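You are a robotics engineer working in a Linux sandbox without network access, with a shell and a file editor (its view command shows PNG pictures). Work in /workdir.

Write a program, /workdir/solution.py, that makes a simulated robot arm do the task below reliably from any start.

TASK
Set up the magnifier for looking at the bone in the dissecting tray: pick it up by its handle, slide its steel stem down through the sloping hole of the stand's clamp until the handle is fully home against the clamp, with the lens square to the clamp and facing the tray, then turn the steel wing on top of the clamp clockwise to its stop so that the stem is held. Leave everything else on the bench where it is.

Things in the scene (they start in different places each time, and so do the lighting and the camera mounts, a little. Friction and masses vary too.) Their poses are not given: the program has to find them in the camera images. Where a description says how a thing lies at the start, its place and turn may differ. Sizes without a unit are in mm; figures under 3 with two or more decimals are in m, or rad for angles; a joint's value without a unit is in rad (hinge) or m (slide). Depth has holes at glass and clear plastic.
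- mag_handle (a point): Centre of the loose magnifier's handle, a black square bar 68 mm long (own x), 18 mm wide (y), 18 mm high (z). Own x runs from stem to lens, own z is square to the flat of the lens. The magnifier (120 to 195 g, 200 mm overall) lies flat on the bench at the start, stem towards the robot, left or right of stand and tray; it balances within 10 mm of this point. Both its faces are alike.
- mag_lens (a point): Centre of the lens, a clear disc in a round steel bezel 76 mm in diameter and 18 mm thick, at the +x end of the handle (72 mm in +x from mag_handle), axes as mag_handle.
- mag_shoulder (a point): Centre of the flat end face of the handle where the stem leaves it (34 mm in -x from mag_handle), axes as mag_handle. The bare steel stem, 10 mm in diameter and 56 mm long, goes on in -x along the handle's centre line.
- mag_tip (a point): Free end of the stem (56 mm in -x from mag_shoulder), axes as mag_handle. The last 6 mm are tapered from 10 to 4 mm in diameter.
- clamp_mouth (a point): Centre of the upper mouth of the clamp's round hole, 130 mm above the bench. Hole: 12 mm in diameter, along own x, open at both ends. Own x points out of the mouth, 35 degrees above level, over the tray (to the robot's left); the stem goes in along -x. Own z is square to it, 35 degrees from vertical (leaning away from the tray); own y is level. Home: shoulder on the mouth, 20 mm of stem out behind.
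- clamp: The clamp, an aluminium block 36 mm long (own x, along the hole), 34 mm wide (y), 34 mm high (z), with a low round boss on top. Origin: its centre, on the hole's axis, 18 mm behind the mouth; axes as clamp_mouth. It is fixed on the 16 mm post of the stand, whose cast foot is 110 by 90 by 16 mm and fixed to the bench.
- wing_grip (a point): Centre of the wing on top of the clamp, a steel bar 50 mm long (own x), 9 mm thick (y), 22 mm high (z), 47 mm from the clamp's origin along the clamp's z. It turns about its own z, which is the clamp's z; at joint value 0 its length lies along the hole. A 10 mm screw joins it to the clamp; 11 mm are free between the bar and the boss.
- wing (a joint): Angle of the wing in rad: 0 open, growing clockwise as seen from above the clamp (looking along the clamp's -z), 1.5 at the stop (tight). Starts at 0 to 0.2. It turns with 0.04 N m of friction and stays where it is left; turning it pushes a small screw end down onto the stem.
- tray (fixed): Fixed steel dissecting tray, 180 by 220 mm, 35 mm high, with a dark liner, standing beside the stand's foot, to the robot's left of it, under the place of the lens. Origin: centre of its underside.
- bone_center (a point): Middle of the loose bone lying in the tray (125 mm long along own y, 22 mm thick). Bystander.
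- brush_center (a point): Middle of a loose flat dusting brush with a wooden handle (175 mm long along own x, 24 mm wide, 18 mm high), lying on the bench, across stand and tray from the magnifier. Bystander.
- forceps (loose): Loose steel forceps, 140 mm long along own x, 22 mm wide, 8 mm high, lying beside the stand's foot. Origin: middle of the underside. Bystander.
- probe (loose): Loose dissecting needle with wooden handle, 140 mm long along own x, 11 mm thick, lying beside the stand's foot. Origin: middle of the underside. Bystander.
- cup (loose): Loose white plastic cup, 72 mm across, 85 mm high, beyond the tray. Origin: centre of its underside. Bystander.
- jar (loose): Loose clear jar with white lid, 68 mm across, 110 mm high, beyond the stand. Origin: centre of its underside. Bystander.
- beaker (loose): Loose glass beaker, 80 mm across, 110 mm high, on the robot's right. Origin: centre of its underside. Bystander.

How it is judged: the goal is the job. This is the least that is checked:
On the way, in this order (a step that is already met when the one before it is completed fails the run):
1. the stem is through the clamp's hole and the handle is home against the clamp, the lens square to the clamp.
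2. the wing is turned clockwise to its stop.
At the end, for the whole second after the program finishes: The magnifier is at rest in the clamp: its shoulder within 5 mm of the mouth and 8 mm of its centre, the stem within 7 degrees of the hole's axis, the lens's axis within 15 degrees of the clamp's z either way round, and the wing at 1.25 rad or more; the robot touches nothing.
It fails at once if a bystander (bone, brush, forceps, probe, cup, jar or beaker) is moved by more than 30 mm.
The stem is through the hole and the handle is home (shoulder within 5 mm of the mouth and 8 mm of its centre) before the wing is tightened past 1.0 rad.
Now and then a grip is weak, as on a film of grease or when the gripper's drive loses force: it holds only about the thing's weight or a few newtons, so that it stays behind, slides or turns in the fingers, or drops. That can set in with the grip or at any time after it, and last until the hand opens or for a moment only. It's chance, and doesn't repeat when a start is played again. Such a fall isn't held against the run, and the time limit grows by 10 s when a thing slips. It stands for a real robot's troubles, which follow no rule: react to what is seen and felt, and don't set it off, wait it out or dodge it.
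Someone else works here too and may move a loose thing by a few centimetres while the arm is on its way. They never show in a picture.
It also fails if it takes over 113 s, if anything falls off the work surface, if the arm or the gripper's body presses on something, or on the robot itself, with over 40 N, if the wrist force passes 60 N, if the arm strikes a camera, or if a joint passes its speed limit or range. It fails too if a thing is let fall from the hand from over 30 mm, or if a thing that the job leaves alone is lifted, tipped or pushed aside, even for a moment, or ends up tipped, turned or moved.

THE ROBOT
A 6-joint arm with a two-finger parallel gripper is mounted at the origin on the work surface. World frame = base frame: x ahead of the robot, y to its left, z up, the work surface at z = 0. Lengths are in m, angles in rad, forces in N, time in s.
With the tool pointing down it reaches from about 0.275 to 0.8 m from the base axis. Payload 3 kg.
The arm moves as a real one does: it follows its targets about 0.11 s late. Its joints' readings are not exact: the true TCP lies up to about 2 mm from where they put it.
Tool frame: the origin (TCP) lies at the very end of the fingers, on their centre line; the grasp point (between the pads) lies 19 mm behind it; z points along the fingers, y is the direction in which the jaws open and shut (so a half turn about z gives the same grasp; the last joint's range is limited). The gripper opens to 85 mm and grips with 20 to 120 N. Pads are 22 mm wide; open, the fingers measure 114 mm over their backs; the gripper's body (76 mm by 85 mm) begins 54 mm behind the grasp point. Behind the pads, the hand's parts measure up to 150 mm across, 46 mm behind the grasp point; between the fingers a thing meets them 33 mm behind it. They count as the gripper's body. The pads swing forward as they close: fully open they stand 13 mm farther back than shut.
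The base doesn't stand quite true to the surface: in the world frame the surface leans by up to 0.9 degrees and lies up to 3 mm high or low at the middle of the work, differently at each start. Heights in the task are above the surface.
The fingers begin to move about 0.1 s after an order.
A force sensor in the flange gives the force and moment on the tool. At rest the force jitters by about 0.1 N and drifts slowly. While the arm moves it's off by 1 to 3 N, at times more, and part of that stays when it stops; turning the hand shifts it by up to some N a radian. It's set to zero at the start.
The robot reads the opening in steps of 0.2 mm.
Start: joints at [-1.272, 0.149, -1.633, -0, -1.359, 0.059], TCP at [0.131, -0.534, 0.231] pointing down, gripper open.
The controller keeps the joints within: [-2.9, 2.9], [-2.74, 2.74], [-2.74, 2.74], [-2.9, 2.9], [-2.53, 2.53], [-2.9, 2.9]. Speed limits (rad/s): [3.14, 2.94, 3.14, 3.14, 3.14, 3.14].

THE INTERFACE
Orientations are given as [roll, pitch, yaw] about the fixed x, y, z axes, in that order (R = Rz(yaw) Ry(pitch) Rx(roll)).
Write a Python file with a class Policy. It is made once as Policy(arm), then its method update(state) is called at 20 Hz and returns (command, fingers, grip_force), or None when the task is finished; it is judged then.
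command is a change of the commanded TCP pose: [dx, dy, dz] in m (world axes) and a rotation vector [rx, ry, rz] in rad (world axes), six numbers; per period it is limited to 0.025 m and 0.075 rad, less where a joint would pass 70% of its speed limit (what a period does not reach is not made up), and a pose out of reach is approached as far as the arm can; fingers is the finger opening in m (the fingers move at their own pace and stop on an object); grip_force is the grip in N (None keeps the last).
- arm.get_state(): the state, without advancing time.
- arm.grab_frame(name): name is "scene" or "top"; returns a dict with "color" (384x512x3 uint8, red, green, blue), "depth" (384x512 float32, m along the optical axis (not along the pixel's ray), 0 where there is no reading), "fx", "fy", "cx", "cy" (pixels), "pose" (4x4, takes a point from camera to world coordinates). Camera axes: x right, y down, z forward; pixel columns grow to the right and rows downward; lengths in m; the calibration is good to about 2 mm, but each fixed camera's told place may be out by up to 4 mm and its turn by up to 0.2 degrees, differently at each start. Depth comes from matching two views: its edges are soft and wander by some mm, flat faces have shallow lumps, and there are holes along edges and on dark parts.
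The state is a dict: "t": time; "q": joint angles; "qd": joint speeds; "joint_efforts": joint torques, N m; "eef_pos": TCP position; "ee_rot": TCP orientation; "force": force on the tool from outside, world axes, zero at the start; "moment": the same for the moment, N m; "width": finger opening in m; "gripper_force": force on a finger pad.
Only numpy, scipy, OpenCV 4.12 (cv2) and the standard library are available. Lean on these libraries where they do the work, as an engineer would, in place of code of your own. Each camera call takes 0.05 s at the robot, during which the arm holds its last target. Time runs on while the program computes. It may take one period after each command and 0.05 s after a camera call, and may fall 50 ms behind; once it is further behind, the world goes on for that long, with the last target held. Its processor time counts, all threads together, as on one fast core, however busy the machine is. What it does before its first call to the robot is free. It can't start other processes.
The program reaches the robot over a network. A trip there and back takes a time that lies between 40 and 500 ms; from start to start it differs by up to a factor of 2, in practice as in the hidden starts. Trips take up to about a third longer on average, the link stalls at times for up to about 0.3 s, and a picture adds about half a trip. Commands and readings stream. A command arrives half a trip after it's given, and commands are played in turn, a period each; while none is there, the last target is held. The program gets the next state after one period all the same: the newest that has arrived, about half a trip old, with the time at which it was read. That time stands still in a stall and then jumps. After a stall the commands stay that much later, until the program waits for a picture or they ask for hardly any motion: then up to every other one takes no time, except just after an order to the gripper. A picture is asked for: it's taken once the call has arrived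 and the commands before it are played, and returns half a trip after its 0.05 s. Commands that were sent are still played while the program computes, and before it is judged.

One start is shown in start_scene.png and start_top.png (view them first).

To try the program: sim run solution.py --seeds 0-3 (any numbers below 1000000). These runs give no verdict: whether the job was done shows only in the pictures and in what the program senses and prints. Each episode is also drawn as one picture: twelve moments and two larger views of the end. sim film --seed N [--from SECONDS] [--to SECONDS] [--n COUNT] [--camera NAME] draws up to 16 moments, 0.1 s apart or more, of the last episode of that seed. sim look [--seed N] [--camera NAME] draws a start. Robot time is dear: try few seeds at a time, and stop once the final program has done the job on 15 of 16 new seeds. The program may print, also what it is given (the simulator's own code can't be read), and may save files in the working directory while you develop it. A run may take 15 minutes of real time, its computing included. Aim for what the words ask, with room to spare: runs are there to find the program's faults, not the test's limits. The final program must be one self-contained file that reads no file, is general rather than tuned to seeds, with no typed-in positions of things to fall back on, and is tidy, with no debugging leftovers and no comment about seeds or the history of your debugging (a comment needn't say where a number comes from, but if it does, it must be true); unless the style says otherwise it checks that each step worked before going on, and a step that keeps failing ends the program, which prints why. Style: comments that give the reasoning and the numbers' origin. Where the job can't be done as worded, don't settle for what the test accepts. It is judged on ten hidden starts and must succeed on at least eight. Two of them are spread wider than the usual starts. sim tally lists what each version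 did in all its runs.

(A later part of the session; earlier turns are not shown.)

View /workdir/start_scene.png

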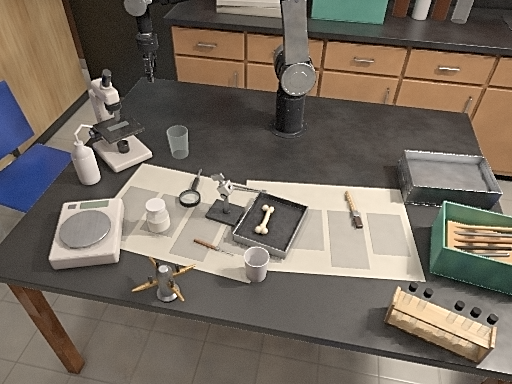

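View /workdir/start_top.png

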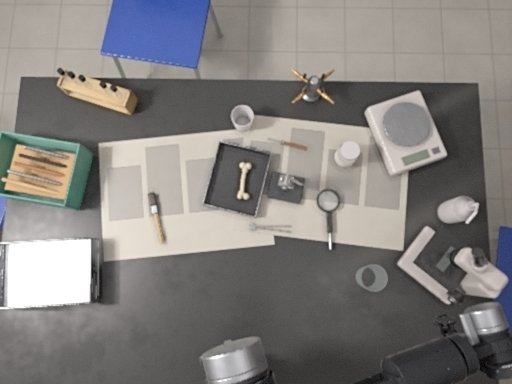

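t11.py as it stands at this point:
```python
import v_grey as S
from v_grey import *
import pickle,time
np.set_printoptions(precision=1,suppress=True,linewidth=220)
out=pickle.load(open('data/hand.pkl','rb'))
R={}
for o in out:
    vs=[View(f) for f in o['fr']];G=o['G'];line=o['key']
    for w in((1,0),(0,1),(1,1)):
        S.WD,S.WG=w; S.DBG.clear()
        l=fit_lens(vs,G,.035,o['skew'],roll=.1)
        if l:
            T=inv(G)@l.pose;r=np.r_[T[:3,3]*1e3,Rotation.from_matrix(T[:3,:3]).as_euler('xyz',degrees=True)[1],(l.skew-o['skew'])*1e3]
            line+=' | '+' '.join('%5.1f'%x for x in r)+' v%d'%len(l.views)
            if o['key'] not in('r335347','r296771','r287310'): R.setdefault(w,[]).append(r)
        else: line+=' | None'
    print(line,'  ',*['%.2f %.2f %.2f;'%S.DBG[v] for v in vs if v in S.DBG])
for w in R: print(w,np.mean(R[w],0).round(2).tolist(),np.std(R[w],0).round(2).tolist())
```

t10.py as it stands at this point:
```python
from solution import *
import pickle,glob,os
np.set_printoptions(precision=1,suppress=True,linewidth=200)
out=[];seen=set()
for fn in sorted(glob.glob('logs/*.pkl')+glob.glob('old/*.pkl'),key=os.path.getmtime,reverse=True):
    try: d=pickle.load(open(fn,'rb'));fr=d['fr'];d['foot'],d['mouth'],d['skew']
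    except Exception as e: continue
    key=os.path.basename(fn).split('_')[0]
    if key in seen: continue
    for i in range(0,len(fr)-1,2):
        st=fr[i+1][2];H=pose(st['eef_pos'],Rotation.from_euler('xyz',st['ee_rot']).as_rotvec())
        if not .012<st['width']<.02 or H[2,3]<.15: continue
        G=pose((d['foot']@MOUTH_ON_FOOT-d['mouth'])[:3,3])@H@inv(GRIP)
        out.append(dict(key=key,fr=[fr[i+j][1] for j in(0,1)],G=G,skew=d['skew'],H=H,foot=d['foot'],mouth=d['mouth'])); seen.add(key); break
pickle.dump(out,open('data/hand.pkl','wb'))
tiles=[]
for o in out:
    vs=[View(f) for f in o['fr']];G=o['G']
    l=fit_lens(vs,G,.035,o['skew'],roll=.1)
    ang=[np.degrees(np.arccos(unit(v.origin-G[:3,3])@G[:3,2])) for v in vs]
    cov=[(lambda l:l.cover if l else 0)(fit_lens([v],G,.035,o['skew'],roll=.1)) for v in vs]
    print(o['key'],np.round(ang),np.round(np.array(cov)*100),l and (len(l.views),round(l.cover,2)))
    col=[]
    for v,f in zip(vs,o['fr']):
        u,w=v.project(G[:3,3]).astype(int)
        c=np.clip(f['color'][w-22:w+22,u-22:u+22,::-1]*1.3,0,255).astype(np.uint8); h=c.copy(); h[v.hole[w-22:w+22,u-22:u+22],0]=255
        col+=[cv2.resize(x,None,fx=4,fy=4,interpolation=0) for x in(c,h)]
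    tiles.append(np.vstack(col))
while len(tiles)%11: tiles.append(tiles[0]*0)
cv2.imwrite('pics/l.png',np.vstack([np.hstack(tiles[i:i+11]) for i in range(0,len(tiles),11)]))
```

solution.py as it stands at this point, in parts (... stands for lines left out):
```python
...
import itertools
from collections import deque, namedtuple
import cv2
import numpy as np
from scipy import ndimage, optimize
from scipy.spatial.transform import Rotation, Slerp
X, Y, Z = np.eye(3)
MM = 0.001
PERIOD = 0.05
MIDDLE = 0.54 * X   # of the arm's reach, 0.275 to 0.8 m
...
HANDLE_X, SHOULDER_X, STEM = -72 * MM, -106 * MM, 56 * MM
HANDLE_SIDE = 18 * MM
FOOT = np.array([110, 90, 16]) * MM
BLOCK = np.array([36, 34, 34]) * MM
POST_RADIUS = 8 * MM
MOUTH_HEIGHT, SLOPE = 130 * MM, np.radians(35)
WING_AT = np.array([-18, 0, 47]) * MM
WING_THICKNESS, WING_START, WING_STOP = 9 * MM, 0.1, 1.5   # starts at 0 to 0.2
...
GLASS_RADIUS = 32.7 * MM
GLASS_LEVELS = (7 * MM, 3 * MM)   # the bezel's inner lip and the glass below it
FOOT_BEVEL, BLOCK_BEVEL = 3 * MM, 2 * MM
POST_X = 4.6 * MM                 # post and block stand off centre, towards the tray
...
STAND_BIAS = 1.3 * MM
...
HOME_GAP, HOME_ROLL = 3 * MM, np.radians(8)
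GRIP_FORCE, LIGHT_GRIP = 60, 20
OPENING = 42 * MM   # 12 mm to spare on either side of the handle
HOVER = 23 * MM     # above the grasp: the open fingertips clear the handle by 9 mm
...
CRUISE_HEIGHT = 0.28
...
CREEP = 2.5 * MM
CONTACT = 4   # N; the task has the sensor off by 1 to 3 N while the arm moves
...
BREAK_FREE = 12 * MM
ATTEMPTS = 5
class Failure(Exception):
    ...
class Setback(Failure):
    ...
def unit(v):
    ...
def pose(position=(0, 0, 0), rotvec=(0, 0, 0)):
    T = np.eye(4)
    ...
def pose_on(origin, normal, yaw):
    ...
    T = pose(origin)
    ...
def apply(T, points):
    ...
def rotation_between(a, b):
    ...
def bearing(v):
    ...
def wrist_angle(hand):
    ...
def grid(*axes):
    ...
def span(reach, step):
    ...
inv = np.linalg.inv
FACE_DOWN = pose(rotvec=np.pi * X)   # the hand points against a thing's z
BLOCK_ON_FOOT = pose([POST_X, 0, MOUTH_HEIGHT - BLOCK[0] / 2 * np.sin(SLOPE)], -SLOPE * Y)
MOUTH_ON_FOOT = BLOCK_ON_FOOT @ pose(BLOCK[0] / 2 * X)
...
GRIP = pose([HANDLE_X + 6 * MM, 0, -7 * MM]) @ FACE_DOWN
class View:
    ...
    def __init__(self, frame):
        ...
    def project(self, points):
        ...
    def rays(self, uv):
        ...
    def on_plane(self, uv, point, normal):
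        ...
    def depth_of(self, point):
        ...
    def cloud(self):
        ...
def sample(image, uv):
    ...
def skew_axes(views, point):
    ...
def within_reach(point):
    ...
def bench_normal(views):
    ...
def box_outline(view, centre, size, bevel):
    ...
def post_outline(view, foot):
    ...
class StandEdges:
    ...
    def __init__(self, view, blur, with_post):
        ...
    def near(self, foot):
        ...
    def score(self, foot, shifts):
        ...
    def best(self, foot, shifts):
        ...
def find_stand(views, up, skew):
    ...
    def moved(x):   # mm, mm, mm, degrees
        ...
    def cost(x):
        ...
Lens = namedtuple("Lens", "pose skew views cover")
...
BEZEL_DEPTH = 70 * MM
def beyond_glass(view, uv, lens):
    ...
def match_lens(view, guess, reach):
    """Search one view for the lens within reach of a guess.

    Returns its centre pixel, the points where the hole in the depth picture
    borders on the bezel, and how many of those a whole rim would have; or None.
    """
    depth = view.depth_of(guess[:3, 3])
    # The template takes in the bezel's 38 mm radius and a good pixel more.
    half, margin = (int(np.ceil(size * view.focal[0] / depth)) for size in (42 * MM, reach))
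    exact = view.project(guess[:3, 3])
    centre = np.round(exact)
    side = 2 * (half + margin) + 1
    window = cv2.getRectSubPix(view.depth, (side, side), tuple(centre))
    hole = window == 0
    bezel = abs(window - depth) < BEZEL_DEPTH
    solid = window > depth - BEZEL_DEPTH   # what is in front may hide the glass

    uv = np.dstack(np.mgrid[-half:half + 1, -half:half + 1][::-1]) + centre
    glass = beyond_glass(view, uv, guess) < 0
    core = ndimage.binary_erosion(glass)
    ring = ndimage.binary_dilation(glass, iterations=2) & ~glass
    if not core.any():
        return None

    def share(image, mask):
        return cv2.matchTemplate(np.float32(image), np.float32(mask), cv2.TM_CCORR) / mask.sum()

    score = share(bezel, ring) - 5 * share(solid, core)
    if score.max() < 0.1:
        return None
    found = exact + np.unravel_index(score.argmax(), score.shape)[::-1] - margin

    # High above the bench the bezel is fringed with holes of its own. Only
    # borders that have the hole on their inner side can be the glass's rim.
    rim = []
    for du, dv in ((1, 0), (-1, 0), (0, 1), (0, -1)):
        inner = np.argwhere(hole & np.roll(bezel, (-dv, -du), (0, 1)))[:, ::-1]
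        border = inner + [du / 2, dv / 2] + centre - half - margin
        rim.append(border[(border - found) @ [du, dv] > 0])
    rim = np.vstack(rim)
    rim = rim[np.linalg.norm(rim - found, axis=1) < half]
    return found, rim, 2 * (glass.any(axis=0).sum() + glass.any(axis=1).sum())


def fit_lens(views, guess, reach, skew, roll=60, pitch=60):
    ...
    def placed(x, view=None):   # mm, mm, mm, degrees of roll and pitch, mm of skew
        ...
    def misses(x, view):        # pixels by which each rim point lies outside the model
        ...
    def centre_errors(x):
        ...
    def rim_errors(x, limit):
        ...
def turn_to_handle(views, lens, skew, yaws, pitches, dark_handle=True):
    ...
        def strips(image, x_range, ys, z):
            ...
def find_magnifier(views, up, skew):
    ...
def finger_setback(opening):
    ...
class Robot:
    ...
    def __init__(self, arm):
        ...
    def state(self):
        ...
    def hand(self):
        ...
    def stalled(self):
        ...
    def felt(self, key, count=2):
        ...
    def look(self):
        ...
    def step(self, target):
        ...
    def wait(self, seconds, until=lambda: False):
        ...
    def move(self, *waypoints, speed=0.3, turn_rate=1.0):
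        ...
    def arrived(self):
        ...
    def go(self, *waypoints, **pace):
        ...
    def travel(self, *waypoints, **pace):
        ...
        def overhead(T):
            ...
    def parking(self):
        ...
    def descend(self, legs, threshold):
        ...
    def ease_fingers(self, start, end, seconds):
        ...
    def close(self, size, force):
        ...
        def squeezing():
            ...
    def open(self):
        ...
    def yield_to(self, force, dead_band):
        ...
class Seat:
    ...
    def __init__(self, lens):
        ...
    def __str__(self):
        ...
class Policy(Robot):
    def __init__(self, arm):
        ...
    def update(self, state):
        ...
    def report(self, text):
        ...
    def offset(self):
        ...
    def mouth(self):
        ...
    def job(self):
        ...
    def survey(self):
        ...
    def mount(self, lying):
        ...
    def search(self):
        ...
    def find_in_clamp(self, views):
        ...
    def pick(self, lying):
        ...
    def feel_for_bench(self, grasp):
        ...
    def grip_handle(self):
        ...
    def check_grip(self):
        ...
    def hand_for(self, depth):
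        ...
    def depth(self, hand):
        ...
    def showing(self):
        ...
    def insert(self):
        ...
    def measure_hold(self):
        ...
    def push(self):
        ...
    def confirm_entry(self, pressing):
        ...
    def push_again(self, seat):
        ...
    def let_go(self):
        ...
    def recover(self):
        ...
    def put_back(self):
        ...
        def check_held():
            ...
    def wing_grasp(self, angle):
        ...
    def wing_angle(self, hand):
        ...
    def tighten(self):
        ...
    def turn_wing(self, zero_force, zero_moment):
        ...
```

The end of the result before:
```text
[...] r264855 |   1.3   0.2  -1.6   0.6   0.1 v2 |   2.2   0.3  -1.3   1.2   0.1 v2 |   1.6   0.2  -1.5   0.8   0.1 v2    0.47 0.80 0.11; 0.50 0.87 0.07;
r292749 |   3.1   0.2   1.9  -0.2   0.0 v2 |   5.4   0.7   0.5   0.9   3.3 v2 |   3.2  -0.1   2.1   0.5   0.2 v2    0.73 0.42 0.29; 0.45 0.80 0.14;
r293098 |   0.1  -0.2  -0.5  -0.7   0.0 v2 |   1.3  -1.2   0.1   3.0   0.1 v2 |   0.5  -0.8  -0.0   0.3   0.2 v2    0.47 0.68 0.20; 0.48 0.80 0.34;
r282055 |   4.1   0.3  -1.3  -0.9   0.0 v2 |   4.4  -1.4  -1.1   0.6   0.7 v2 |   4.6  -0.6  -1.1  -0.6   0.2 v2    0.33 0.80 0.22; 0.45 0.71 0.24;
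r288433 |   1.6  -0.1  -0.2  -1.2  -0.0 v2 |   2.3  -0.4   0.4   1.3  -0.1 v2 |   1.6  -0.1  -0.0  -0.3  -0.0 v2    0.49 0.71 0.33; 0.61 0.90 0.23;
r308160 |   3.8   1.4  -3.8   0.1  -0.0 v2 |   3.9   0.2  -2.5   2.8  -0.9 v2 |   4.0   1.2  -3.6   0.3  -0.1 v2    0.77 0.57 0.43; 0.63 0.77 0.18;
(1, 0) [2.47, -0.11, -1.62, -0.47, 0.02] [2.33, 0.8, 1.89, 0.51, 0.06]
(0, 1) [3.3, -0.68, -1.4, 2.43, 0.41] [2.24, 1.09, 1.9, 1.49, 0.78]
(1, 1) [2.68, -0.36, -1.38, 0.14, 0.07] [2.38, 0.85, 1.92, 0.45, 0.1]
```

```bash
cd /workdir && python3 - <<'E'
s=open('v_grey.py').read()
s=s.replace("edges = lines[np.arange(len(lines)), steps.argmax(axis=1)]","edges = lines[np.arange(len(lines)), steps.argmax(axis=1)] - BIAS*outward")
s=s.replace("FAINT=.03","FAINT=.03;BIAS=.25")
open('v_grey.py','w').write(s)
E
cat > t12.py <<'E'
import v_grey as S
from v_grey import *
import pickle,time
np.set_printoptions(precision=1,suppress=True,linewidth=220)
out=pickle.load(open('data/hand.pkl','rb'))
rng=np.random.default_rng(0)
def vec(l,G): T=inv(G)@l.pose;return np.r_[T[:3,3]*1e3,Rotation.from_matrix(T[:3,:3]).as_euler('xyz',degrees=True)[1]]
for S.BIAS in (.25,.4):
  R={0:[],1:[],2:[]};B=[];cv=[]
  for o in out:
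    if o['key'] in('r335347','r296771'): continue
    G=o['G'];vs=[View(f) for f in o['fr']]
    t=time.time();b=fit_lens(vs,G,.035,o['skew'],roll=.1);t=time.time()-t;B.append(vec(b,G));cv.append([S.DBG[v][1] for v in vs])
    line=o['key']+str(B[-1])+' %.2f'%t
    for k,which in enumerate(([0],[1],[0,1])):
        vs=[View(dict(f,depth=f['depth'].copy())) for f in o['fr']]
        for j in which:
            v=vs[j];c=v.cloud();near=np.linalg.norm(np.nan_to_num(c,nan=9)-b.pose[:3,3],axis=2)<.055
            v.depth[near]=0;v.hole=v.depth==0
        S.DBG.clear()
        l=fit_lens(vs,pose(rng.normal(0,.004,3))@G,.035,o['skew'],roll=.1)
        if l and len(l.views)==2: R[k].append(vec(l,G)-B[-1]); line+=' | %s %s'%(R[k][-1],np.round([S.DBG[v][1]*100 for v in vs]))
        else: line+=' | FAIL %s'%[np.round(np.array(x)*100) for x in S.DBG.values()]
    if S.BIAS==.25: print(line)
  print(S.BIAS,'base',np.mean(B,0).round(2).tolist(),np.std(B,0).round(2).tolist(),np.mean(cv,0).round(2).tolist(),np.min(cv,0).round(2).tolist())
  for k in R: print(k,len(R[k]),np.mean(R[k],0).round(2).tolist(),np.std(R[k],0).round(2).tolist())
E
python3 t12.py
```

```text
r287310[-3.3 -0.9 -3.3 -0.8] 0.05 | [-0.1 -0.1  0.2  0.1] [77. 86.] | [ 0.   0.1 -0.2  1.3] [72. 84.] | [-0.3 -0.3 -0.2  0.4] [76. 86.]
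r274490[-0.6 -0.2 -2.7 -0.7] 0.06 | [ 1.8 -1.5  0.7  0.4] [74. 86.] | [0.2 0.  0.1 0.4] [38. 90.] | [ 2.2 -1.3  0.8  1.7] [75. 90.]
r289272[ 7.2 -0.7 -0.5 -0.2] 0.04 | [ 1.1 -0.8  0.4 -0.6] [74. 92.] | [ 0.1  0.1  0.2 -0. ] [62. 90.] | [ 1.2 -0.8  0.5 -0.9] [73. 92.]
r300565[ 4.1 -1.  -2.  -0.5] 0.04 | [ 0.5 -0.5  0.2 -0.1] [88. 87.] | [-0.1 -0.2 -0.1  0. ] [89. 89.] | [ 0.4 -0.6  0.2  0.4] [86. 92.]
r326015[-0.1 -0.5 -3.5 -0.6] 0.04 | [-0.5  0.1  0.   0. ] [62. 91.] | [ 0.  -0.1  0.1 -0.1] [74. 96.] | FAIL [array([17., 58.,  0.]), array([18., 94., -3.])]
r301082[-1.   0.6 -0.5 -0.1] 0.04 | [ 0.7 -1.1  0.7  0.5] [88. 85.] | [0.1 0.1 0.2 0.1] [69. 85.] | [ 1.4 -0.9  1.1  0.8] [88. 92.]
r300256[ 3.5 -2.6 -2.2 -0.6] 0.04 | [ 0.5 -0.3  0.1  0.4] [76. 87.] | [-0.  -0.   0.  -0.1] [74. 82.] | [ 0.4 -0.2  0.1  0.6] [78. 82.]
r280559[ 5.7 -0.5  0.1 -0.1] 0.04 | [ 0.9 -0.6  0.3  0.2] [74. 89.] | [0.3 0.2 0.  0.2] [60. 91.] | [ 1.4 -0.3  0.5  1.2] [74. 90.]
r313413[ 3.4 -1.  -2.2 -0.4] 0.03 | [ 0.9 -0.4  0.2  0.2] [69. 95.] | [0.1 0.2 0.1 0.6] [64. 90.] | [ 1.5 -0.5  0.2  1.7] [69. 92.]
r308116[ 6.2 -0.1 -3.5 -0.6] 0.04 | [ 0.2 -0.3  0.2 -0.2] [64. 82.] | [-0.1 -0.1 -0.   0.2] [65. 86.] | [ 0.2 -0.3  0.2 -0.2] [68. 87.]
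r283659[-0.7  1.4 -5.9  0.3] 0.04 | [ 1.7  0.4 -0.9  0.2] [67. 95.] | [-0.2 -0.1  0.1  0.3] [44. 98.] | [ 1.7  0.4 -1.   1.4] [66. 90.]
r292525[ 4.3 -1.   1.3 -0.6] 0.05 | FAIL [array([ 5., 55., -5.]), array([79., 79., 21.])] | [0.2 0.3 0.1 1. ] [35. 89.] | FAIL [array([ 6., 56., -2.]), array([25., 84., -3.])]
r296707[ 1.2 -1.   1.6  0.4] 0.04 | [ 0.8 -0.4  0.1  0.8] [88. 85.] | [ 0.3  0.  -0.   0.9] [73. 88.] | [ 1.1 -0.2 -0.2  2.8] [95. 90.]
r317307[ 2.1 -0.8 -2.6 -1.4] 0.04 | [ 0.5 -0.5  0.4 -0. ] [86. 91.] | [-0.3 -0.1 -0.3  0.3] [84. 88.] | [ 0.3 -0.9  0.2  0.1] [85. 88.]
r319357[ 4.8 -0.6 -1.2 -0.5] 0.04 | [ 1.  -0.6  0.2  0.5] [95. 92.] | [ 0.2  0.1  0.1 -0.2] [80. 95.] | [ 1.  -0.7  0.3  0.8] [95. 93.]
r264855[ 1.7  0.3 -1.7 -0.1] 0.04 | [ 0.6 -0.4  0.1  0.1] [83. 87.] | [ 0.8  0.2  0.7 -0.5] [85. 87.] | [ 1.6  0.   0.6 -0.6] [78. 92.]
r292749[ 3.1 -0.   1.9  0. ] 0.05 | FAIL [array([ 8., 54.,  2.]), array([47., 90.,  2.])] | [ 0.1  0.  -0.   0.3] [44. 85.] | FAIL [array([ 0., 56., -9.]), array([ 6., 85.,  2.])]
r293098[ 0.8 -0.8  0.  -0.2] 0.04 | [ 0.3 -0.7  0.3  0.2] [71. 88.] | [ 0.  -0.1 -0.2  0.8] [72. 90.] | [ 0.1 -0.8  0.2  1.5] [69. 93.]
r282055[ 4.4 -0.7 -1.2 -1.2] 0.04 | [ 0.5 -0.4  0.   0.1] [81. 90.] | [-1.  -0.8 -0.5 -0.5] [81. 85.] | [-0.6 -0.9 -0.4 -0.5] [83. 88.]
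r288433[ 1.8 -0.2  0.  -0.8] 0.04 | [ 0.4 -0.2  0.1  0.1] [81. 95.] | [0.2 0.1 0.3 0.1] [83. 92.] | [ 0.4 -0.1  0.4  0.5] [81. 95.]
r308160[ 4.   1.  -3.5 -0.1] 0.05 | [-0.1 -1.1  1.   0.5] [86. 75.] | [ 0.5  0.1  0.3 -0.3] [61. 77.] | [-0.1 -0.9  1.   1.2] [85. 75.]
0.25 base [2.5, -0.45, -1.5, -0.42] [2.62, 0.82, 1.91, 0.44] [0.68, 0.89] [0.32, 0.8]
0 19 [0.61, -0.48, 0.22, 0.19] [0.56, 0.43, 0.36, 0.3]
1 21 [0.07, 0.01, 0.05, 0.23] [0.34, 0.21, 0.24, 0.47]
2 18 [0.77, -0.53, 0.25, 0.71] [0.76, 0.41, 0.5, 0.91]
0.4 base [2.53, -0.45, -1.56, -0.82] [2.57, 0.79, 1.9, 0.46] [0.67, 0.89] [0.42, 0.8]
0 18 [0.62, -0.52, 0.22, 0.04] [0.5, 0.44, 0.4, 0.33]
1 21 [0.11, 0.02, 0.06, -0.01] [0.58, 0.31, 0.37, 0.44]
2 18 [0.88, -0.46, 0.25, 0.48] [0.77, 0.45, 0.67, 1.42]
```

```bash
cd /workdir && sed -i 's/BIAS=.25/BIAS=.15/; s/return max(by_depth, by_grey-.3)/return by_depth + max(by_grey-.3,0)/' v_grey.py && cat > t13.py <<'E'
import v_grey as S, v_depth as D
from v_grey import *
import pickle,glob,os,types
np.set_printoptions(precision=1,suppress=True,linewidth=220)
neg=0;worst=[];diff=[];cov=[]
for fn in sorted(glob.glob('logs/*.pkl')+glob.glob('old/*.pkl')):
    try: d=pickle.load(open(fn,'rb'));fr=d['fr'];d['foot'],d['mouth'],d['skew']
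    except Exception as e: continue
    me=types.SimpleNamespace(foot=d['foot'],skew=d['skew'])
    for i in range(0,len(fr)-1,2):
        st=fr[i+1][2]
        vs=[View(fr[i+j][1]) for j in(0,1)]
        a=D.Policy.find_in_clamp(me,vs); S.DBG.clear(); b=S.Policy.find_in_clamp(me,vs)
        held=st['width']<.03
        if a and b:
            if not held:
                diff.append([(b.gap-a.gap)*1e3,np.degrees(b.roll-a.roll),np.degrees(b.droop-a.droop)]);cov.append(S.DBG[vs[0]][:2])
                if abs(np.array(diff[-1])).max()>2: print('diff',fn,st['t'],a,b,list(np.round(x,2).tolist() for x in S.DBG.values()))
        elif a or b: print('only',fn,'%.1f'%st['t'],'held' if held else '',a,'|',b,list(np.round(x,2).tolist() for x in S.DBG.values()))
        else:
            neg+=1
            if S.DBG: print('neg',fn,'%.1f'%st['t'],'held' if held else '',list(np.round(x,2).tolist() for x in S.DBG.values()))
print(neg,len(diff),np.mean(diff,0).round(2).tolist(),np.std(diff,0).round(2).tolist(),np.sort(cov,0)[:8].round(2).tolist())
E
python3 t13.py
```

```text
neg logs/r274490_24202.pkl 46.7  [[0.12, 0.45, 0.11]]
only logs/r274490_24202.pkl 56.4 held None | shoulder 17.6 mm from the mouth, lens -19.0 degrees from square [[0.21, 0.54, -0.07]]
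neg logs/r287310_24588.pkl 39.1 held [[0.41, 0.77, 0.16]]
neg logs/r287310_24588.pkl 40.4 held [[0.45, 0.81, 0.14]]
neg logs/r289272_24082.pkl 28.5 held [[0.32, 0.63, 0.09]]
neg logs/r335347_24223.pkl 48.6 held [[0.7, 0.74, 0.36]]
neg logs/r335347_24223.pkl 49.7 held [[0.72, 0.74, 0.43]]
neg logs/r335347_24223.pkl 84.4 held [[0.67, 0.74, 0.36]]
only old/r264855_22207.pkl 25.5 held shoulder 77.7 mm from the mouth, lens -0.3 degrees from square | None [[0.32, 0.88, 0.07]]
neg old/r274490_23683.pkl 46.9  [[0.05, 0.46, 0.17]]
neg old/r274490_23683.pkl 75.8  [[0.14, 0.43, 0.2]]
diff old/r280559_22852.pkl 86.6333 shoulder 0.9 mm from the mouth, lens -1.9 degrees from square shoulder 1.3 mm from the mouth, lens 0.3 degrees from square [[0.33, 0.42, 0.48], [0.45, 0.9, 0.18]]
only old/r282055_22039.pkl 33.2 held None | shoulder 80.2 mm from the mouth, lens 0.1 degrees from square [[0.33, 0.84, 0.12], [0.42, 0.86, 0.17]]
only old/r283659_22656.pkl 36.9  None | shoulder 40.2 mm from the mouth, lens 7.5 degrees from square [[0.15, 0.52, 0.01]]
only old/r283659_22656.pkl 49.6 held None | shoulder 41.2 mm from the mouth, lens 9.3 degrees from square [[0.12, 0.59, 0.17]]
only old/r283659_22656.pkl 54.5 held None | shoulder 74.8 mm from the mouth, lens 5.4 degrees from square [[0.42, 0.33, 0.29], [0.48, 0.81, 0.13]]
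diff old/r283659_22656.pkl 73.9 shoulder 0.8 mm from the mouth, lens 2.4 degrees from square shoulder -0.9 mm from the mouth, lens 0.3 degrees from square [[0.61, 0.28, 0.76], [0.35, 0.95, 0.04]]
only old/r288433_22032.pkl 23.9 held None | shoulder 77.9 mm from the mouth, lens -0.0 degrees from square [[0.5, 0.83, 0.14], [0.4, 0.88, 0.11]]
neg old/r289272_22951.pkl 26.8 held [[0.33, 0.71, 0.05]]
diff old/r289272_22951.pkl 90.175 shoulder 0.6 mm from the mouth, lens 1.0 degrees from square shoulder 3.1 mm from the mouth, lens 0.4 degrees from square [[0.76, 0.89, 0.12], [0.32, 0.97, 0.07]]
neg old/r289272_23374.pkl 26.9 held [[0.28, 0.76, 0.07]]
neg old/r293098_22150.pkl 25.6 held [[0.42, 0.83, 0.16]]
neg old/r296771_23581.pkl 36.8  [[0.02, 0.5, 0.13]]
neg old/r296771_23581.pkl 52.1  [[0.05, 0.36, 0.58]]
neg old/r296771_23581.pkl 65.2 held [[0.02, 0.53, 0.17]]
neg old/r296771_23581.pkl 80.7  [[0.07, 0.39, 0.12]]
neg old/r296771_23581.pkl 93.8 held [[0.02, 0.47, 0.07]]
only old/r296771_23581.pkl 98.4 held None | shoulder 63.9 mm from the mouth, lens 20.8 degrees from square [[0.18, 0.22, -0.0], [0.88, 0.57, 0.45]]
only old/r300256_22545.pkl 26.9 held None | shoulder 79.4 mm from the mouth, lens 11.3 degrees from square [[0.84, 0.75, 0.24], [0.21, 0.64, 0.07]]
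neg old/r300565_23450.pkl 36.1 held [[0.43, 0.69, 0.07]]
only old/r301082_22171.pkl 25.4 held None | shoulder 73.9 mm from the mouth, lens -0.0 degrees from square [[0.38, 0.9, 0.01], [0.53, 0.82, 0.21]]
neg old/r301082_22171.pkl 33.6 held [[0.34, 0.85, 0.14]]
neg old/r313413_22768.pkl 28.6 held [[0.38, 0.82, 0.04]]
only old/r313413_22768.pkl 40.4  None | shoulder 23.9 mm from the mouth, lens -0.5 degrees from square [[0.12, 0.59, -0.03]]
only old/r313413_22768.pkl 54.3 held None | shoulder 24.7 mm from the mouth, lens 9.7 degrees from square [[0.06, 0.69, -0.01]]
neg old/r313413_22768.pkl 59.0 held [[0.33, 0.74, 0.16]]
neg old/r319357_22197.pkl 49.2 held [[0.55, 0.9, 0.33]]
neg old/r319357_22464.pkl 27.9 held [[0.67, 0.7, 0.11]]
only old/r326015_23216.pkl 36.9 held None | shoulder 75.3 mm from the mouth, lens 3.8 degrees from square [[0.68, 0.54, 0.09], [0.65, 0.91, 0.08]]
only old/r335347_23716.pkl 34.8  None | shoulder 56.5 mm from the mouth, lens -10.7 degrees from square [[0.06, 0.55, -0.19]]
neg old/r335347_23716.pkl 51.3 held [[0.2, 0.34, -0.04]]
neg old/r335347_23716.pkl 77.3  [[0.16, 0.27, -0.56]]
neg old/r335347_23716.pkl 93.8 held [[0.06, 0.54, 0.04]]
189 62 [0.32, 0.35, 0.21] [0.53, 0.68, 0.32] [[0.33, 0.18], [0.37, 0.28], [0.41, 0.42], [0.45, 0.43], [0.45, 0.43], [0.48, 0.51], [0.48, 0.55], [0.49, 0.55]]
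```

```bash
cd /workdir && python3 - <<'E'
s=open('v_grey.py').read()
s=s.replace('''    found = exact + np.unravel_index(score.argmax(), score.shape)[::-1] - margin
''','''    best = np.unravel_index(score.argmax(), score.shape)
    found = exact + best[::-1] - margin
''')
s=s.replace('''    if raised:
        lines''','''    if raised and share(hole, core)[best] > 0.9:
        lines''')
open('v_grey.py','w').write(s)
E
sed -i 's/if abs(np.array(diff\[-1\])).max()>2: print(.diff.,fn,st\[.t.\],a,b,/if 1: print("diff",fn,"%.1f"%st["t"],np.r_[a.gap*1e3,b.gap*1e3,np.degrees([a.roll,b.roll,a.droop,b.droop]),a.lens*1e3,b.lens*1e3],/; s/if S.DBG: print(.neg./if S.DBG and not held: print("neg"/' t13.py; python3 t13.py
```

```text
neg logs/r274490_24202.pkl 46.7  [[0.18, 0.0, 0.0]]
diff logs/r274490_24202.pkl 79.1 [ -0.    0.7  -1.3  -0.7   2.7   3.2 105.9   1.   -7.8 106.6   0.6  -7.1] [[0.64, 0.65, 0.1], [0.47, 0.9, 0.16]]
diff logs/r274490_24202.pkl 90.3 [ -0.4   0.4  -1.   -0.1   1.6   2.  105.6  -0.   -5.3 106.3  -0.1  -4.8] [[0.6, 0.79, 0.15], [0.37, 0.95, 0.09]]
diff logs/r289272_24082.pkl 54.6 [ 33.7  33.5  13.8  14.4   9.4   9.4 138.3  -1.2 -26.6 138.1  -1.2 -26.8] [[0.75, 0.53, -0.02], [0.84, 0.76, -0.0]]
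diff logs/r289272_24082.pkl 87.8 [  1.    1.7  -1.4  -0.4   3.1   3.4 106.8  -0.9  -7.6 107.5  -1.   -6.8] [[0.62, 0.87, 0.08], [0.38, 0.95, 0.07]]
diff logs/r289272_24082.pkl 98.7 [  1.6   2.    0.4   0.3   1.9   1.9 107.5  -0.4  -3.9 107.9  -0.5  -4. ] [[0.81, 0.89, 0.0], [0.33, 0.97, 0.06]]
only old/r264855_22207.pkl 25.5 held shoulder 77.7 mm from the mouth, lens -0.3 degrees from square | None [[0.32, 0.88, 0.07]]
diff old/r264855_22207.pkl 42.0 [ -0.5   0.1   0.    0.3   2.8   3.  105.4   0.4  -8.4 105.9   0.4  -7.9] [[0.67, 0.63, 0.43], [0.4, 0.92, 0.04]]
diff old/r264855_22207.pkl 51.9 [  0.2   0.4  -0.7  -0.5   2.    1.9 106.1   0.2  -5.5 106.4   0.2  -5.3] [[0.58, 0.65, 0.14], [0.68, 0.95, 0.06]]
neg old/r274490_23683.pkl 46.9  [[0.09, 0.0, 0.0]]
neg old/r274490_23683.pkl 75.8  [[0.28, 0.0, 0.0]]
diff old/r280559_22852.pkl 86.6 [  0.9   1.3  -1.9   0.3   3.8   3.8 106.7  -0.3  -7.7 107.    0.4  -7.2] [[0.33, 0.42, 0.48], [0.45, 0.9, 0.18]]
diff old/r280559_22852.pkl 96.8 [  1.3   1.6  -1.3  -0.8   2.1   2.9 107.2   0.4  -5.2 107.5   0.3  -4.8] [[0.37, 0.51, 0.25], [0.63, 0.9, 0.33]]
only old/r282055_22039.pkl 33.2 held None | shoulder 80.2 mm from the mouth, lens 0.1 degrees from square [[0.33, 0.84, 0.12], [0.42, 0.86, 0.17]]
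diff old/r282055_22039.pkl 49.0 [ -0.3  -0.5  -3.1  -2.7   3.1   3.2 105.6   1.8  -8.3 105.3   1.6  -8.3] [[0.77, 0.79, 0.14], [0.67, 0.9, 0.22]]
diff old/r282055_22039.pkl 58.0 [ -0.7  -0.5  -2.6  -2.5   1.3   1.7 105.3   1.8  -6.2 105.4   1.8  -6.1] [[0.74, 0.79, 0.17], [0.52, 0.93, 0.16]]
neg old/r283659_22656.pkl 36.9  [[0.23, 0.0, 0.0]]
only old/r283659_22656.pkl 54.5 held None | shoulder 74.8 mm from the mouth, lens 5.4 degrees from square [[0.42, 0.33, 0.29], [0.48, 0.81, 0.13]]
diff old/r283659_22656.pkl 73.9 [  0.8  -0.9   2.4   0.3   4.1   3.6 106.5   2.1  -7.1 104.9   1.9  -9. ] [[0.61, 0.28, 0.76], [0.35, 0.95, 0.04]]
diff old/r283659_22656.pkl 85.2 [ -0.4  -0.6  -1.   -0.4   1.8   2.2 105.6   0.9  -5.9 105.3   1.3  -6. ] [[0.6, 0.18, 1.39], [0.39, 0.95, 0.08]]
only old/r288433_22032.pkl 23.9 held None | shoulder 77.9 mm from the mouth, lens -0.0 degrees from square [[0.5, 0.83, 0.14], [0.4, 0.88, 0.11]]
diff old/r288433_22032.pkl 40.8 [  0.7   0.9  -2.   -1.5   2.9   3.1 106.5   1.1  -8.  106.7   0.6  -7.6] [[0.8, 0.75, 0.04], [0.45, 0.87, 0.17]]
diff old/r288433_22032.pkl 50.2 [  0.5   0.8  -1.2  -1.1   1.2   2.  106.4   0.8  -5.5 106.8  -0.1  -5. ] [[0.48, 0.68, 0.22], [0.5, 0.89, 0.13]]
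diff old/r289272_22951.pkl 47.7 [  9.8   9.8  -0.3   0.1   3.5   3.5 115.6  -0.6  -7.1 115.6  -0.9  -7.2] [[0.72, 0.83, 0.11], [0.37, 0.95, 0.05]]
diff old/r289272_22951.pkl 62.0 [  6.6   6.6   0.9   1.4   3.4   3.3 112.4  -1.   -7.1 112.4  -1.1  -7. ] [[0.79, 0.91, 0.03], [0.37, 0.92, 0.09]]
diff old/r289272_22951.pkl 78.9 [  2.6   2.8   1.1   0.8   4.1   4.  108.3  -0.4  -6.9 108.6  -1.1  -6.9] [[0.68, 0.89, 0.04], [0.42, 0.95, -0.01]]
diff old/r289272_22951.pkl 89.1 [  3.2   3.3   0.8   0.3   2.1   2.2 109.1  -0.1  -3.8 109.2  -0.6  -4. ] [[0.72, 0.85, 0.1], [0.38, 1.0, 0.02]]
diff old/r289272_22951.pkl 90.2 [  0.6   3.1   1.    0.4   2.    2.  106.6  -0.8  -6.9 109.   -0.5  -4. ] [[0.76, 0.89, 0.12], [0.32, 0.97, 0.07]]
diff old/r289272_23374.pkl 52.8 [ 34.1  33.6  10.4  10.7  10.1  10.2 138.4  -1.7 -25.9 138.   -1.8 -26.2] [[0.73, 0.61, 0.05], [0.62, 0.73, 0.11]]
diff old/r289272_23374.pkl 66.8 [ 33.3  33.4   0.9   1.1   9.5   9.7 137.9  -1.3 -25.3 137.9  -1.5 -25.1] [[0.71, 0.65, -0.11], [0.65, 0.7, -0.02]]
diff old/r289272_23374.pkl 81.2 [ 33.3  33.3  -0.4   0.2   9.    9.2 138.   -1.6 -25.4 137.9  -1.7 -25.2] [[0.53, 0.67, -0.12], [0.58, 0.7, 0.18]]
diff old/r289272_23374.pkl 95.6 [ 33.3  33.3   0.    0.4   9.5   9.4 137.8  -1.5 -25.2 137.9  -1.8 -25.1] [[0.65, 0.65, -0.07], [0.73, 0.7, 0.07]]
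diff old/r289272_23374.pkl 109.9 [ 33.2  33.2  -0.2   0.6   9.7   9.4 137.7  -1.5 -25.2 137.8  -1.6 -25.1] [[0.73, 0.89, 0.13], [0.94, 0.84, -0.06]]
diff old/r292525_22524.pkl 47.7 [  0.6   1.   -2.1  -1.2   3.5   3.9 106.4  -0.6  -7.1 106.8  -0.5  -6.9] [[0.57, 0.6, 0.18], [0.45, 0.97, 0.19]]
diff old/r292525_22524.pkl 58.0 [  0.6   1.2  -1.5  -0.8   1.6   2.3 106.5   0.4  -4.6 107.1   0.3  -4.3] [[0.71, 0.55, 0.19], [0.46, 0.97, 0.21]]
diff old/r292749_22159.pkl 54.2 [  0.5   2.   -2.5  -2.    3.    3.2 106.3   0.9  -8.7 107.8   0.3  -7.8] [[0.41, 0.83, 0.08], [0.48, 0.87, 0.2]]
diff old/r292749_22159.pkl 64.4 [  2.3   2.6  -1.5  -1.2   1.6   1.8 108.2   1.6  -4.8 108.5   1.1  -4.6] [[0.54, 0.79, 0.02], [0.47, 0.76, 0.29]]
diff old/r293098_22150.pkl 42.4 [  0.1   0.8  -1.   -0.4   2.9   2.9 106.   -0.8  -8.  106.7  -1.2  -7.4] [[0.45, 0.74, -0.18], [0.77, 0.83, 0.15]]
diff old/r293098_22150.pkl 52.7 [  0.4   0.6  -1.5  -0.9   2.2   2.2 106.3  -0.8  -5.  106.5  -1.1  -4.7] [[0.55, 0.63, -0.29], [0.76, 0.85, 0.3]]
diff old/r296707_22228.pkl 54.3 [  0.3   1.3  -7.   -6.4   4.8   4.4 106.    0.1  -7.8 107.    0.2  -7.4] [[0.78, 0.43, 0.35], [0.6, 0.97, 0.17]]
diff old/r296707_22228.pkl 64.8 [  0.5   0.8  -6.7  -6.2   3.    2.7 106.4   0.1  -4.8 106.7   0.   -5. ] [[0.65, 0.43, 0.14], [0.55, 0.87, 0.24]]
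diff old/r296707_22471.pkl 56.9 [  1.9   1.8  -1.6  -0.6   3.9   4.  107.7  -1.   -6.7 107.5  -0.9  -7. ] [[0.62, 0.58, 0.28], [0.64, 0.84, 0.24]]
diff old/r296707_22471.pkl 67.9 [  1.8   1.8  -1.5  -0.9   2.3   2.8 107.7   0.   -4.4 107.6  -0.1  -4.5] [[0.75, 0.55, 0.23], [0.66, 0.87, 0.27]]
neg old/r296771_23581.pkl 36.8  [[0.11, 0.0, 0.0]]
neg old/r296771_23581.pkl 52.1  [[0.11, 0.0, 0.0]]
neg old/r296771_23581.pkl 80.7  [[0.07, 0.0, 0.0]]
only old/r296771_23581.pkl 98.4 held None | shoulder 63.7 mm from the mouth, lens 21.4 degrees from square [[0.18, 0.19, 0.02], [0.89, 0.0, 0.0]]
only old/r300256_22545.pkl 26.9 held None | shoulder 79.4 mm from the mouth, lens 11.3 degrees from square [[0.84, 0.75, 0.24], [0.21, 0.64, 0.07]]
diff old/r300256_22545.pkl 45.2 [  3.3   2.8   2.5   0.6   3.2   3.3 109.1   1.4  -5.9 108.7  -0.1  -6.6] [[0.5, 0.69, 0.08], [0.41, 0.94, 0.13]]
diff old/r300256_22545.pkl 60.2 [  1.8   2.2  -0.5   0.    3.5   3.8 107.6  -0.1  -7.3 108.   -0.3  -7.1] [[0.5, 0.67, 0.02], [0.59, 0.85, 0.22]]
diff old/r300256_22545.pkl 70.8 [  1.    1.1  -1.7  -0.9   1.7   1.6 106.9  -0.4  -5.  107.   -0.4  -4.9] [[0.49, 0.67, -0.05], [0.48, 0.79, 0.14]]
diff old/r300256_23205.pkl 44.4 [  1.    1.5  -2.1  -1.7   3.1   3.7 106.9  -0.7  -8.  107.3  -0.8  -7.7] [[0.61, 0.62, 0.09], [0.48, 0.79, 0.27]]
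diff old/r300256_23205.pkl 55.7 [  0.6   0.9  -1.2  -0.9   1.7   1.8 106.5  -0.3  -5.4 106.8  -0.6  -5.2] [[0.56, 0.6, 0.01], [0.52, 0.88, 0.09]]
diff old/r300565_23450.pkl 52.9 [  0.1   1.   -2.4  -2.    3.5   3.4 106.    0.4  -7.9 106.8   0.3  -7.7] [[0.61, 0.87, 0.08], [0.44, 0.97, 0.06]]
diff old/r300565_23450.pkl 71.1 [  0.8   1.8  -0.9  -0.3   1.5   2.1 106.8   1.7  -5.2 107.7   1.6  -4.5] [[0.76, 0.73, 0.21], [0.39, 0.97, 0.13]]
only old/r301082_22171.pkl 25.4 held None | shoulder 73.9 mm from the mouth, lens -0.0 degrees from square [[0.38, 0.9, 0.01], [0.53, 0.82, 0.21]]
diff old/r301082_22171.pkl 59.1 [ -0.3  -0.2   0.5  -1.4   2.5   3.4 105.6   1.4  -7.5 105.6   0.1  -7.6] [[0.49, 0.9, 0.11], [0.4, 0.89, 0.02]]
diff old/r301082_22171.pkl 71.0 [ -0.3   0.   -3.1  -2.    2.2   2.4 105.7  -0.   -5.7 105.9  -0.3  -5.3] [[0.48, 0.92, -0.0], [0.48, 0.95, 0.17]]
diff old/r301082_22463.pkl 44.9 [  0.2   0.8  -0.2  -0.4   3.3   3.8 106.   -0.2  -7.5 106.6  -0.9  -7.1] [[0.49, 0.91, 0.11], [0.57, 0.89, 0.05]]
diff old/r301082_22463.pkl 55.8 [  0.7   1.3  -0.3   0.    1.8   1.8 106.7   0.1  -4.8 107.3  -1.   -4.2] [[0.45, 0.98, 0.06], [0.38, 0.95, 0.08]]
diff old/r301082_23205.pkl 44.5 [  0.1   0.4  -0.    0.1   3.    3.4 105.9  -0.   -7.7 106.2  -0.4  -7.5] [[0.74, 0.77, 0.04], [0.67, 0.89, 0.07]]
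diff old/r301082_23205.pkl 56.0 [ -0.3   0.7  -0.5   0.5   1.7   1.8 105.7  -0.1  -5.7 106.6  -1.   -4.8] [[0.55, 0.95, 0.09], [0.48, 0.92, 0.1]]
diff old/r308160_22029.pkl 40.5 [  1.3   1.2   0.4   0.5   3.1   3.3 107.2   1.8  -7.9 107.    1.3  -7.8] [[0.57, 0.62, 0.48], [0.56, 0.77, 0.17]]
diff old/r308160_22029.pkl 49.2 [  0.    0.9  -0.5   0.3   2.    2.3 106.    1.9  -5.9 106.8   1.1  -5.2] [[0.49, 0.71, 0.2], [0.67, 0.67, 0.36]]
neg old/r313413_22768.pkl 40.4  [[0.17, 0.0, 0.0]]
diff old/r313413_22768.pkl 77.7 [  1.5   1.8  -0.9  -0.1   3.9   3.9 107.2  -0.2  -8.  107.6  -0.2  -7.7] [[0.67, 0.71, -0.14], [0.58, 0.78, 0.2]]
diff old/r313413_22768.pkl 88.4 [  1.7   2.5  -0.1   1.1   1.4   1.5 107.7  -0.7  -5.  108.5  -0.4  -4.4] [[0.73, 0.71, -0.17], [0.42, 0.89, 0.22]]
diff old/r317307_22465.pkl 51.6 [ -0.4   0.2   0.1   0.6   2.1   2.4 105.5   0.4  -7.8 106.1   0.5  -7.4] [[0.92, 0.72, 0.12], [0.56, 0.83, 0.23]]
diff old/r317307_22465.pkl 60.8 [ -0.3  -0.6   0.6   0.6   1.3   1.7 105.7   0.7  -5.  105.3   0.4  -5.2] [[0.85, 0.7, 0.1], [0.64, 0.95, 0.16]]
diff old/r319357_22197.pkl 83.5 [ -0.7  -0.9   5.6   5.4   2.5   3.  105.2   0.2  -7.8 105.    0.   -8. ] [[0.98, 0.77, 0.08], [0.38, 0.92, 0.08]]
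diff old/r319357_22197.pkl 94.2 [ -0.9  -0.5   4.9   5.1   0.5   1.1 105.1   0.4  -5.7 105.5   0.3  -5.4] [[0.99, 0.8, 0.04], [0.5, 0.86, 0.13]]
diff old/r319357_22464.pkl 46.9 [  0.    0.2   1.1   0.9   2.3   2.8 105.9  -0.3  -7.2 106.1  -0.5  -7.2] [[0.91, 0.72, 0.07], [0.41, 0.92, 0.05]]
diff old/r319357_22464.pkl 58.0 [  1.3   1.2   0.3   0.6   1.    1.9 107.2  -0.2  -4.3 107.1  -0.4  -4.2] [[1.01, 0.76, 0.21], [0.38, 0.97, 0.08]]
diff old/r326015_23068.pkl 54.7 [ -0.    0.5  -1.8  -1.1   3.2   3.2 105.8   1.1  -9.6 106.3   0.9  -9.2] [[0.49, 0.82, -0.04], [0.56, 0.91, 0.15]]
diff old/r326015_23068.pkl 65.3 [  0.2   0.7  -1.7  -0.8   1.8   2.  106.2   1.7  -6.8 106.6   1.2  -6.3] [[0.51, 0.71, -0.11], [0.52, 0.93, 0.05]]
only old/r326015_23216.pkl 36.9 held None | shoulder 75.3 mm from the mouth, lens 3.8 degrees from square [[0.68, 0.54, 0.09], [0.65, 0.91, 0.08]]
diff old/r326015_23216.pkl 57.1 [ -0.2   0.3  -1.5  -1.    2.7   3.4 105.6   1.3  -9.8 106.1   0.8  -9.3] [[0.51, 0.8, -0.03], [0.5, 0.91, 0.09]]
diff old/r326015_23216.pkl 68.5 [  0.3   0.6  -1.2  -0.6   2.6   2.1 106.2   1.7  -6.5 106.6   1.3  -6.3] [[0.62, 0.67, 0.11], [0.39, 0.86, 0.08]]
neg old/r335347_23716.pkl 34.8  [[0.15, 0.0, 0.0]]
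neg old/r335347_23716.pkl 77.3  [[0.23, 0.0, 0.0]]
195 62 [0.32, 0.35, 0.21] [0.53, 0.68, 0.32] [[0.33, 0.18], [0.37, 0.28], [0.41, 0.42], [0.45, 0.43], [0.45, 0.43], [0.48, 0.51], [0.48, 0.55], [0.49, 0.55]]
```

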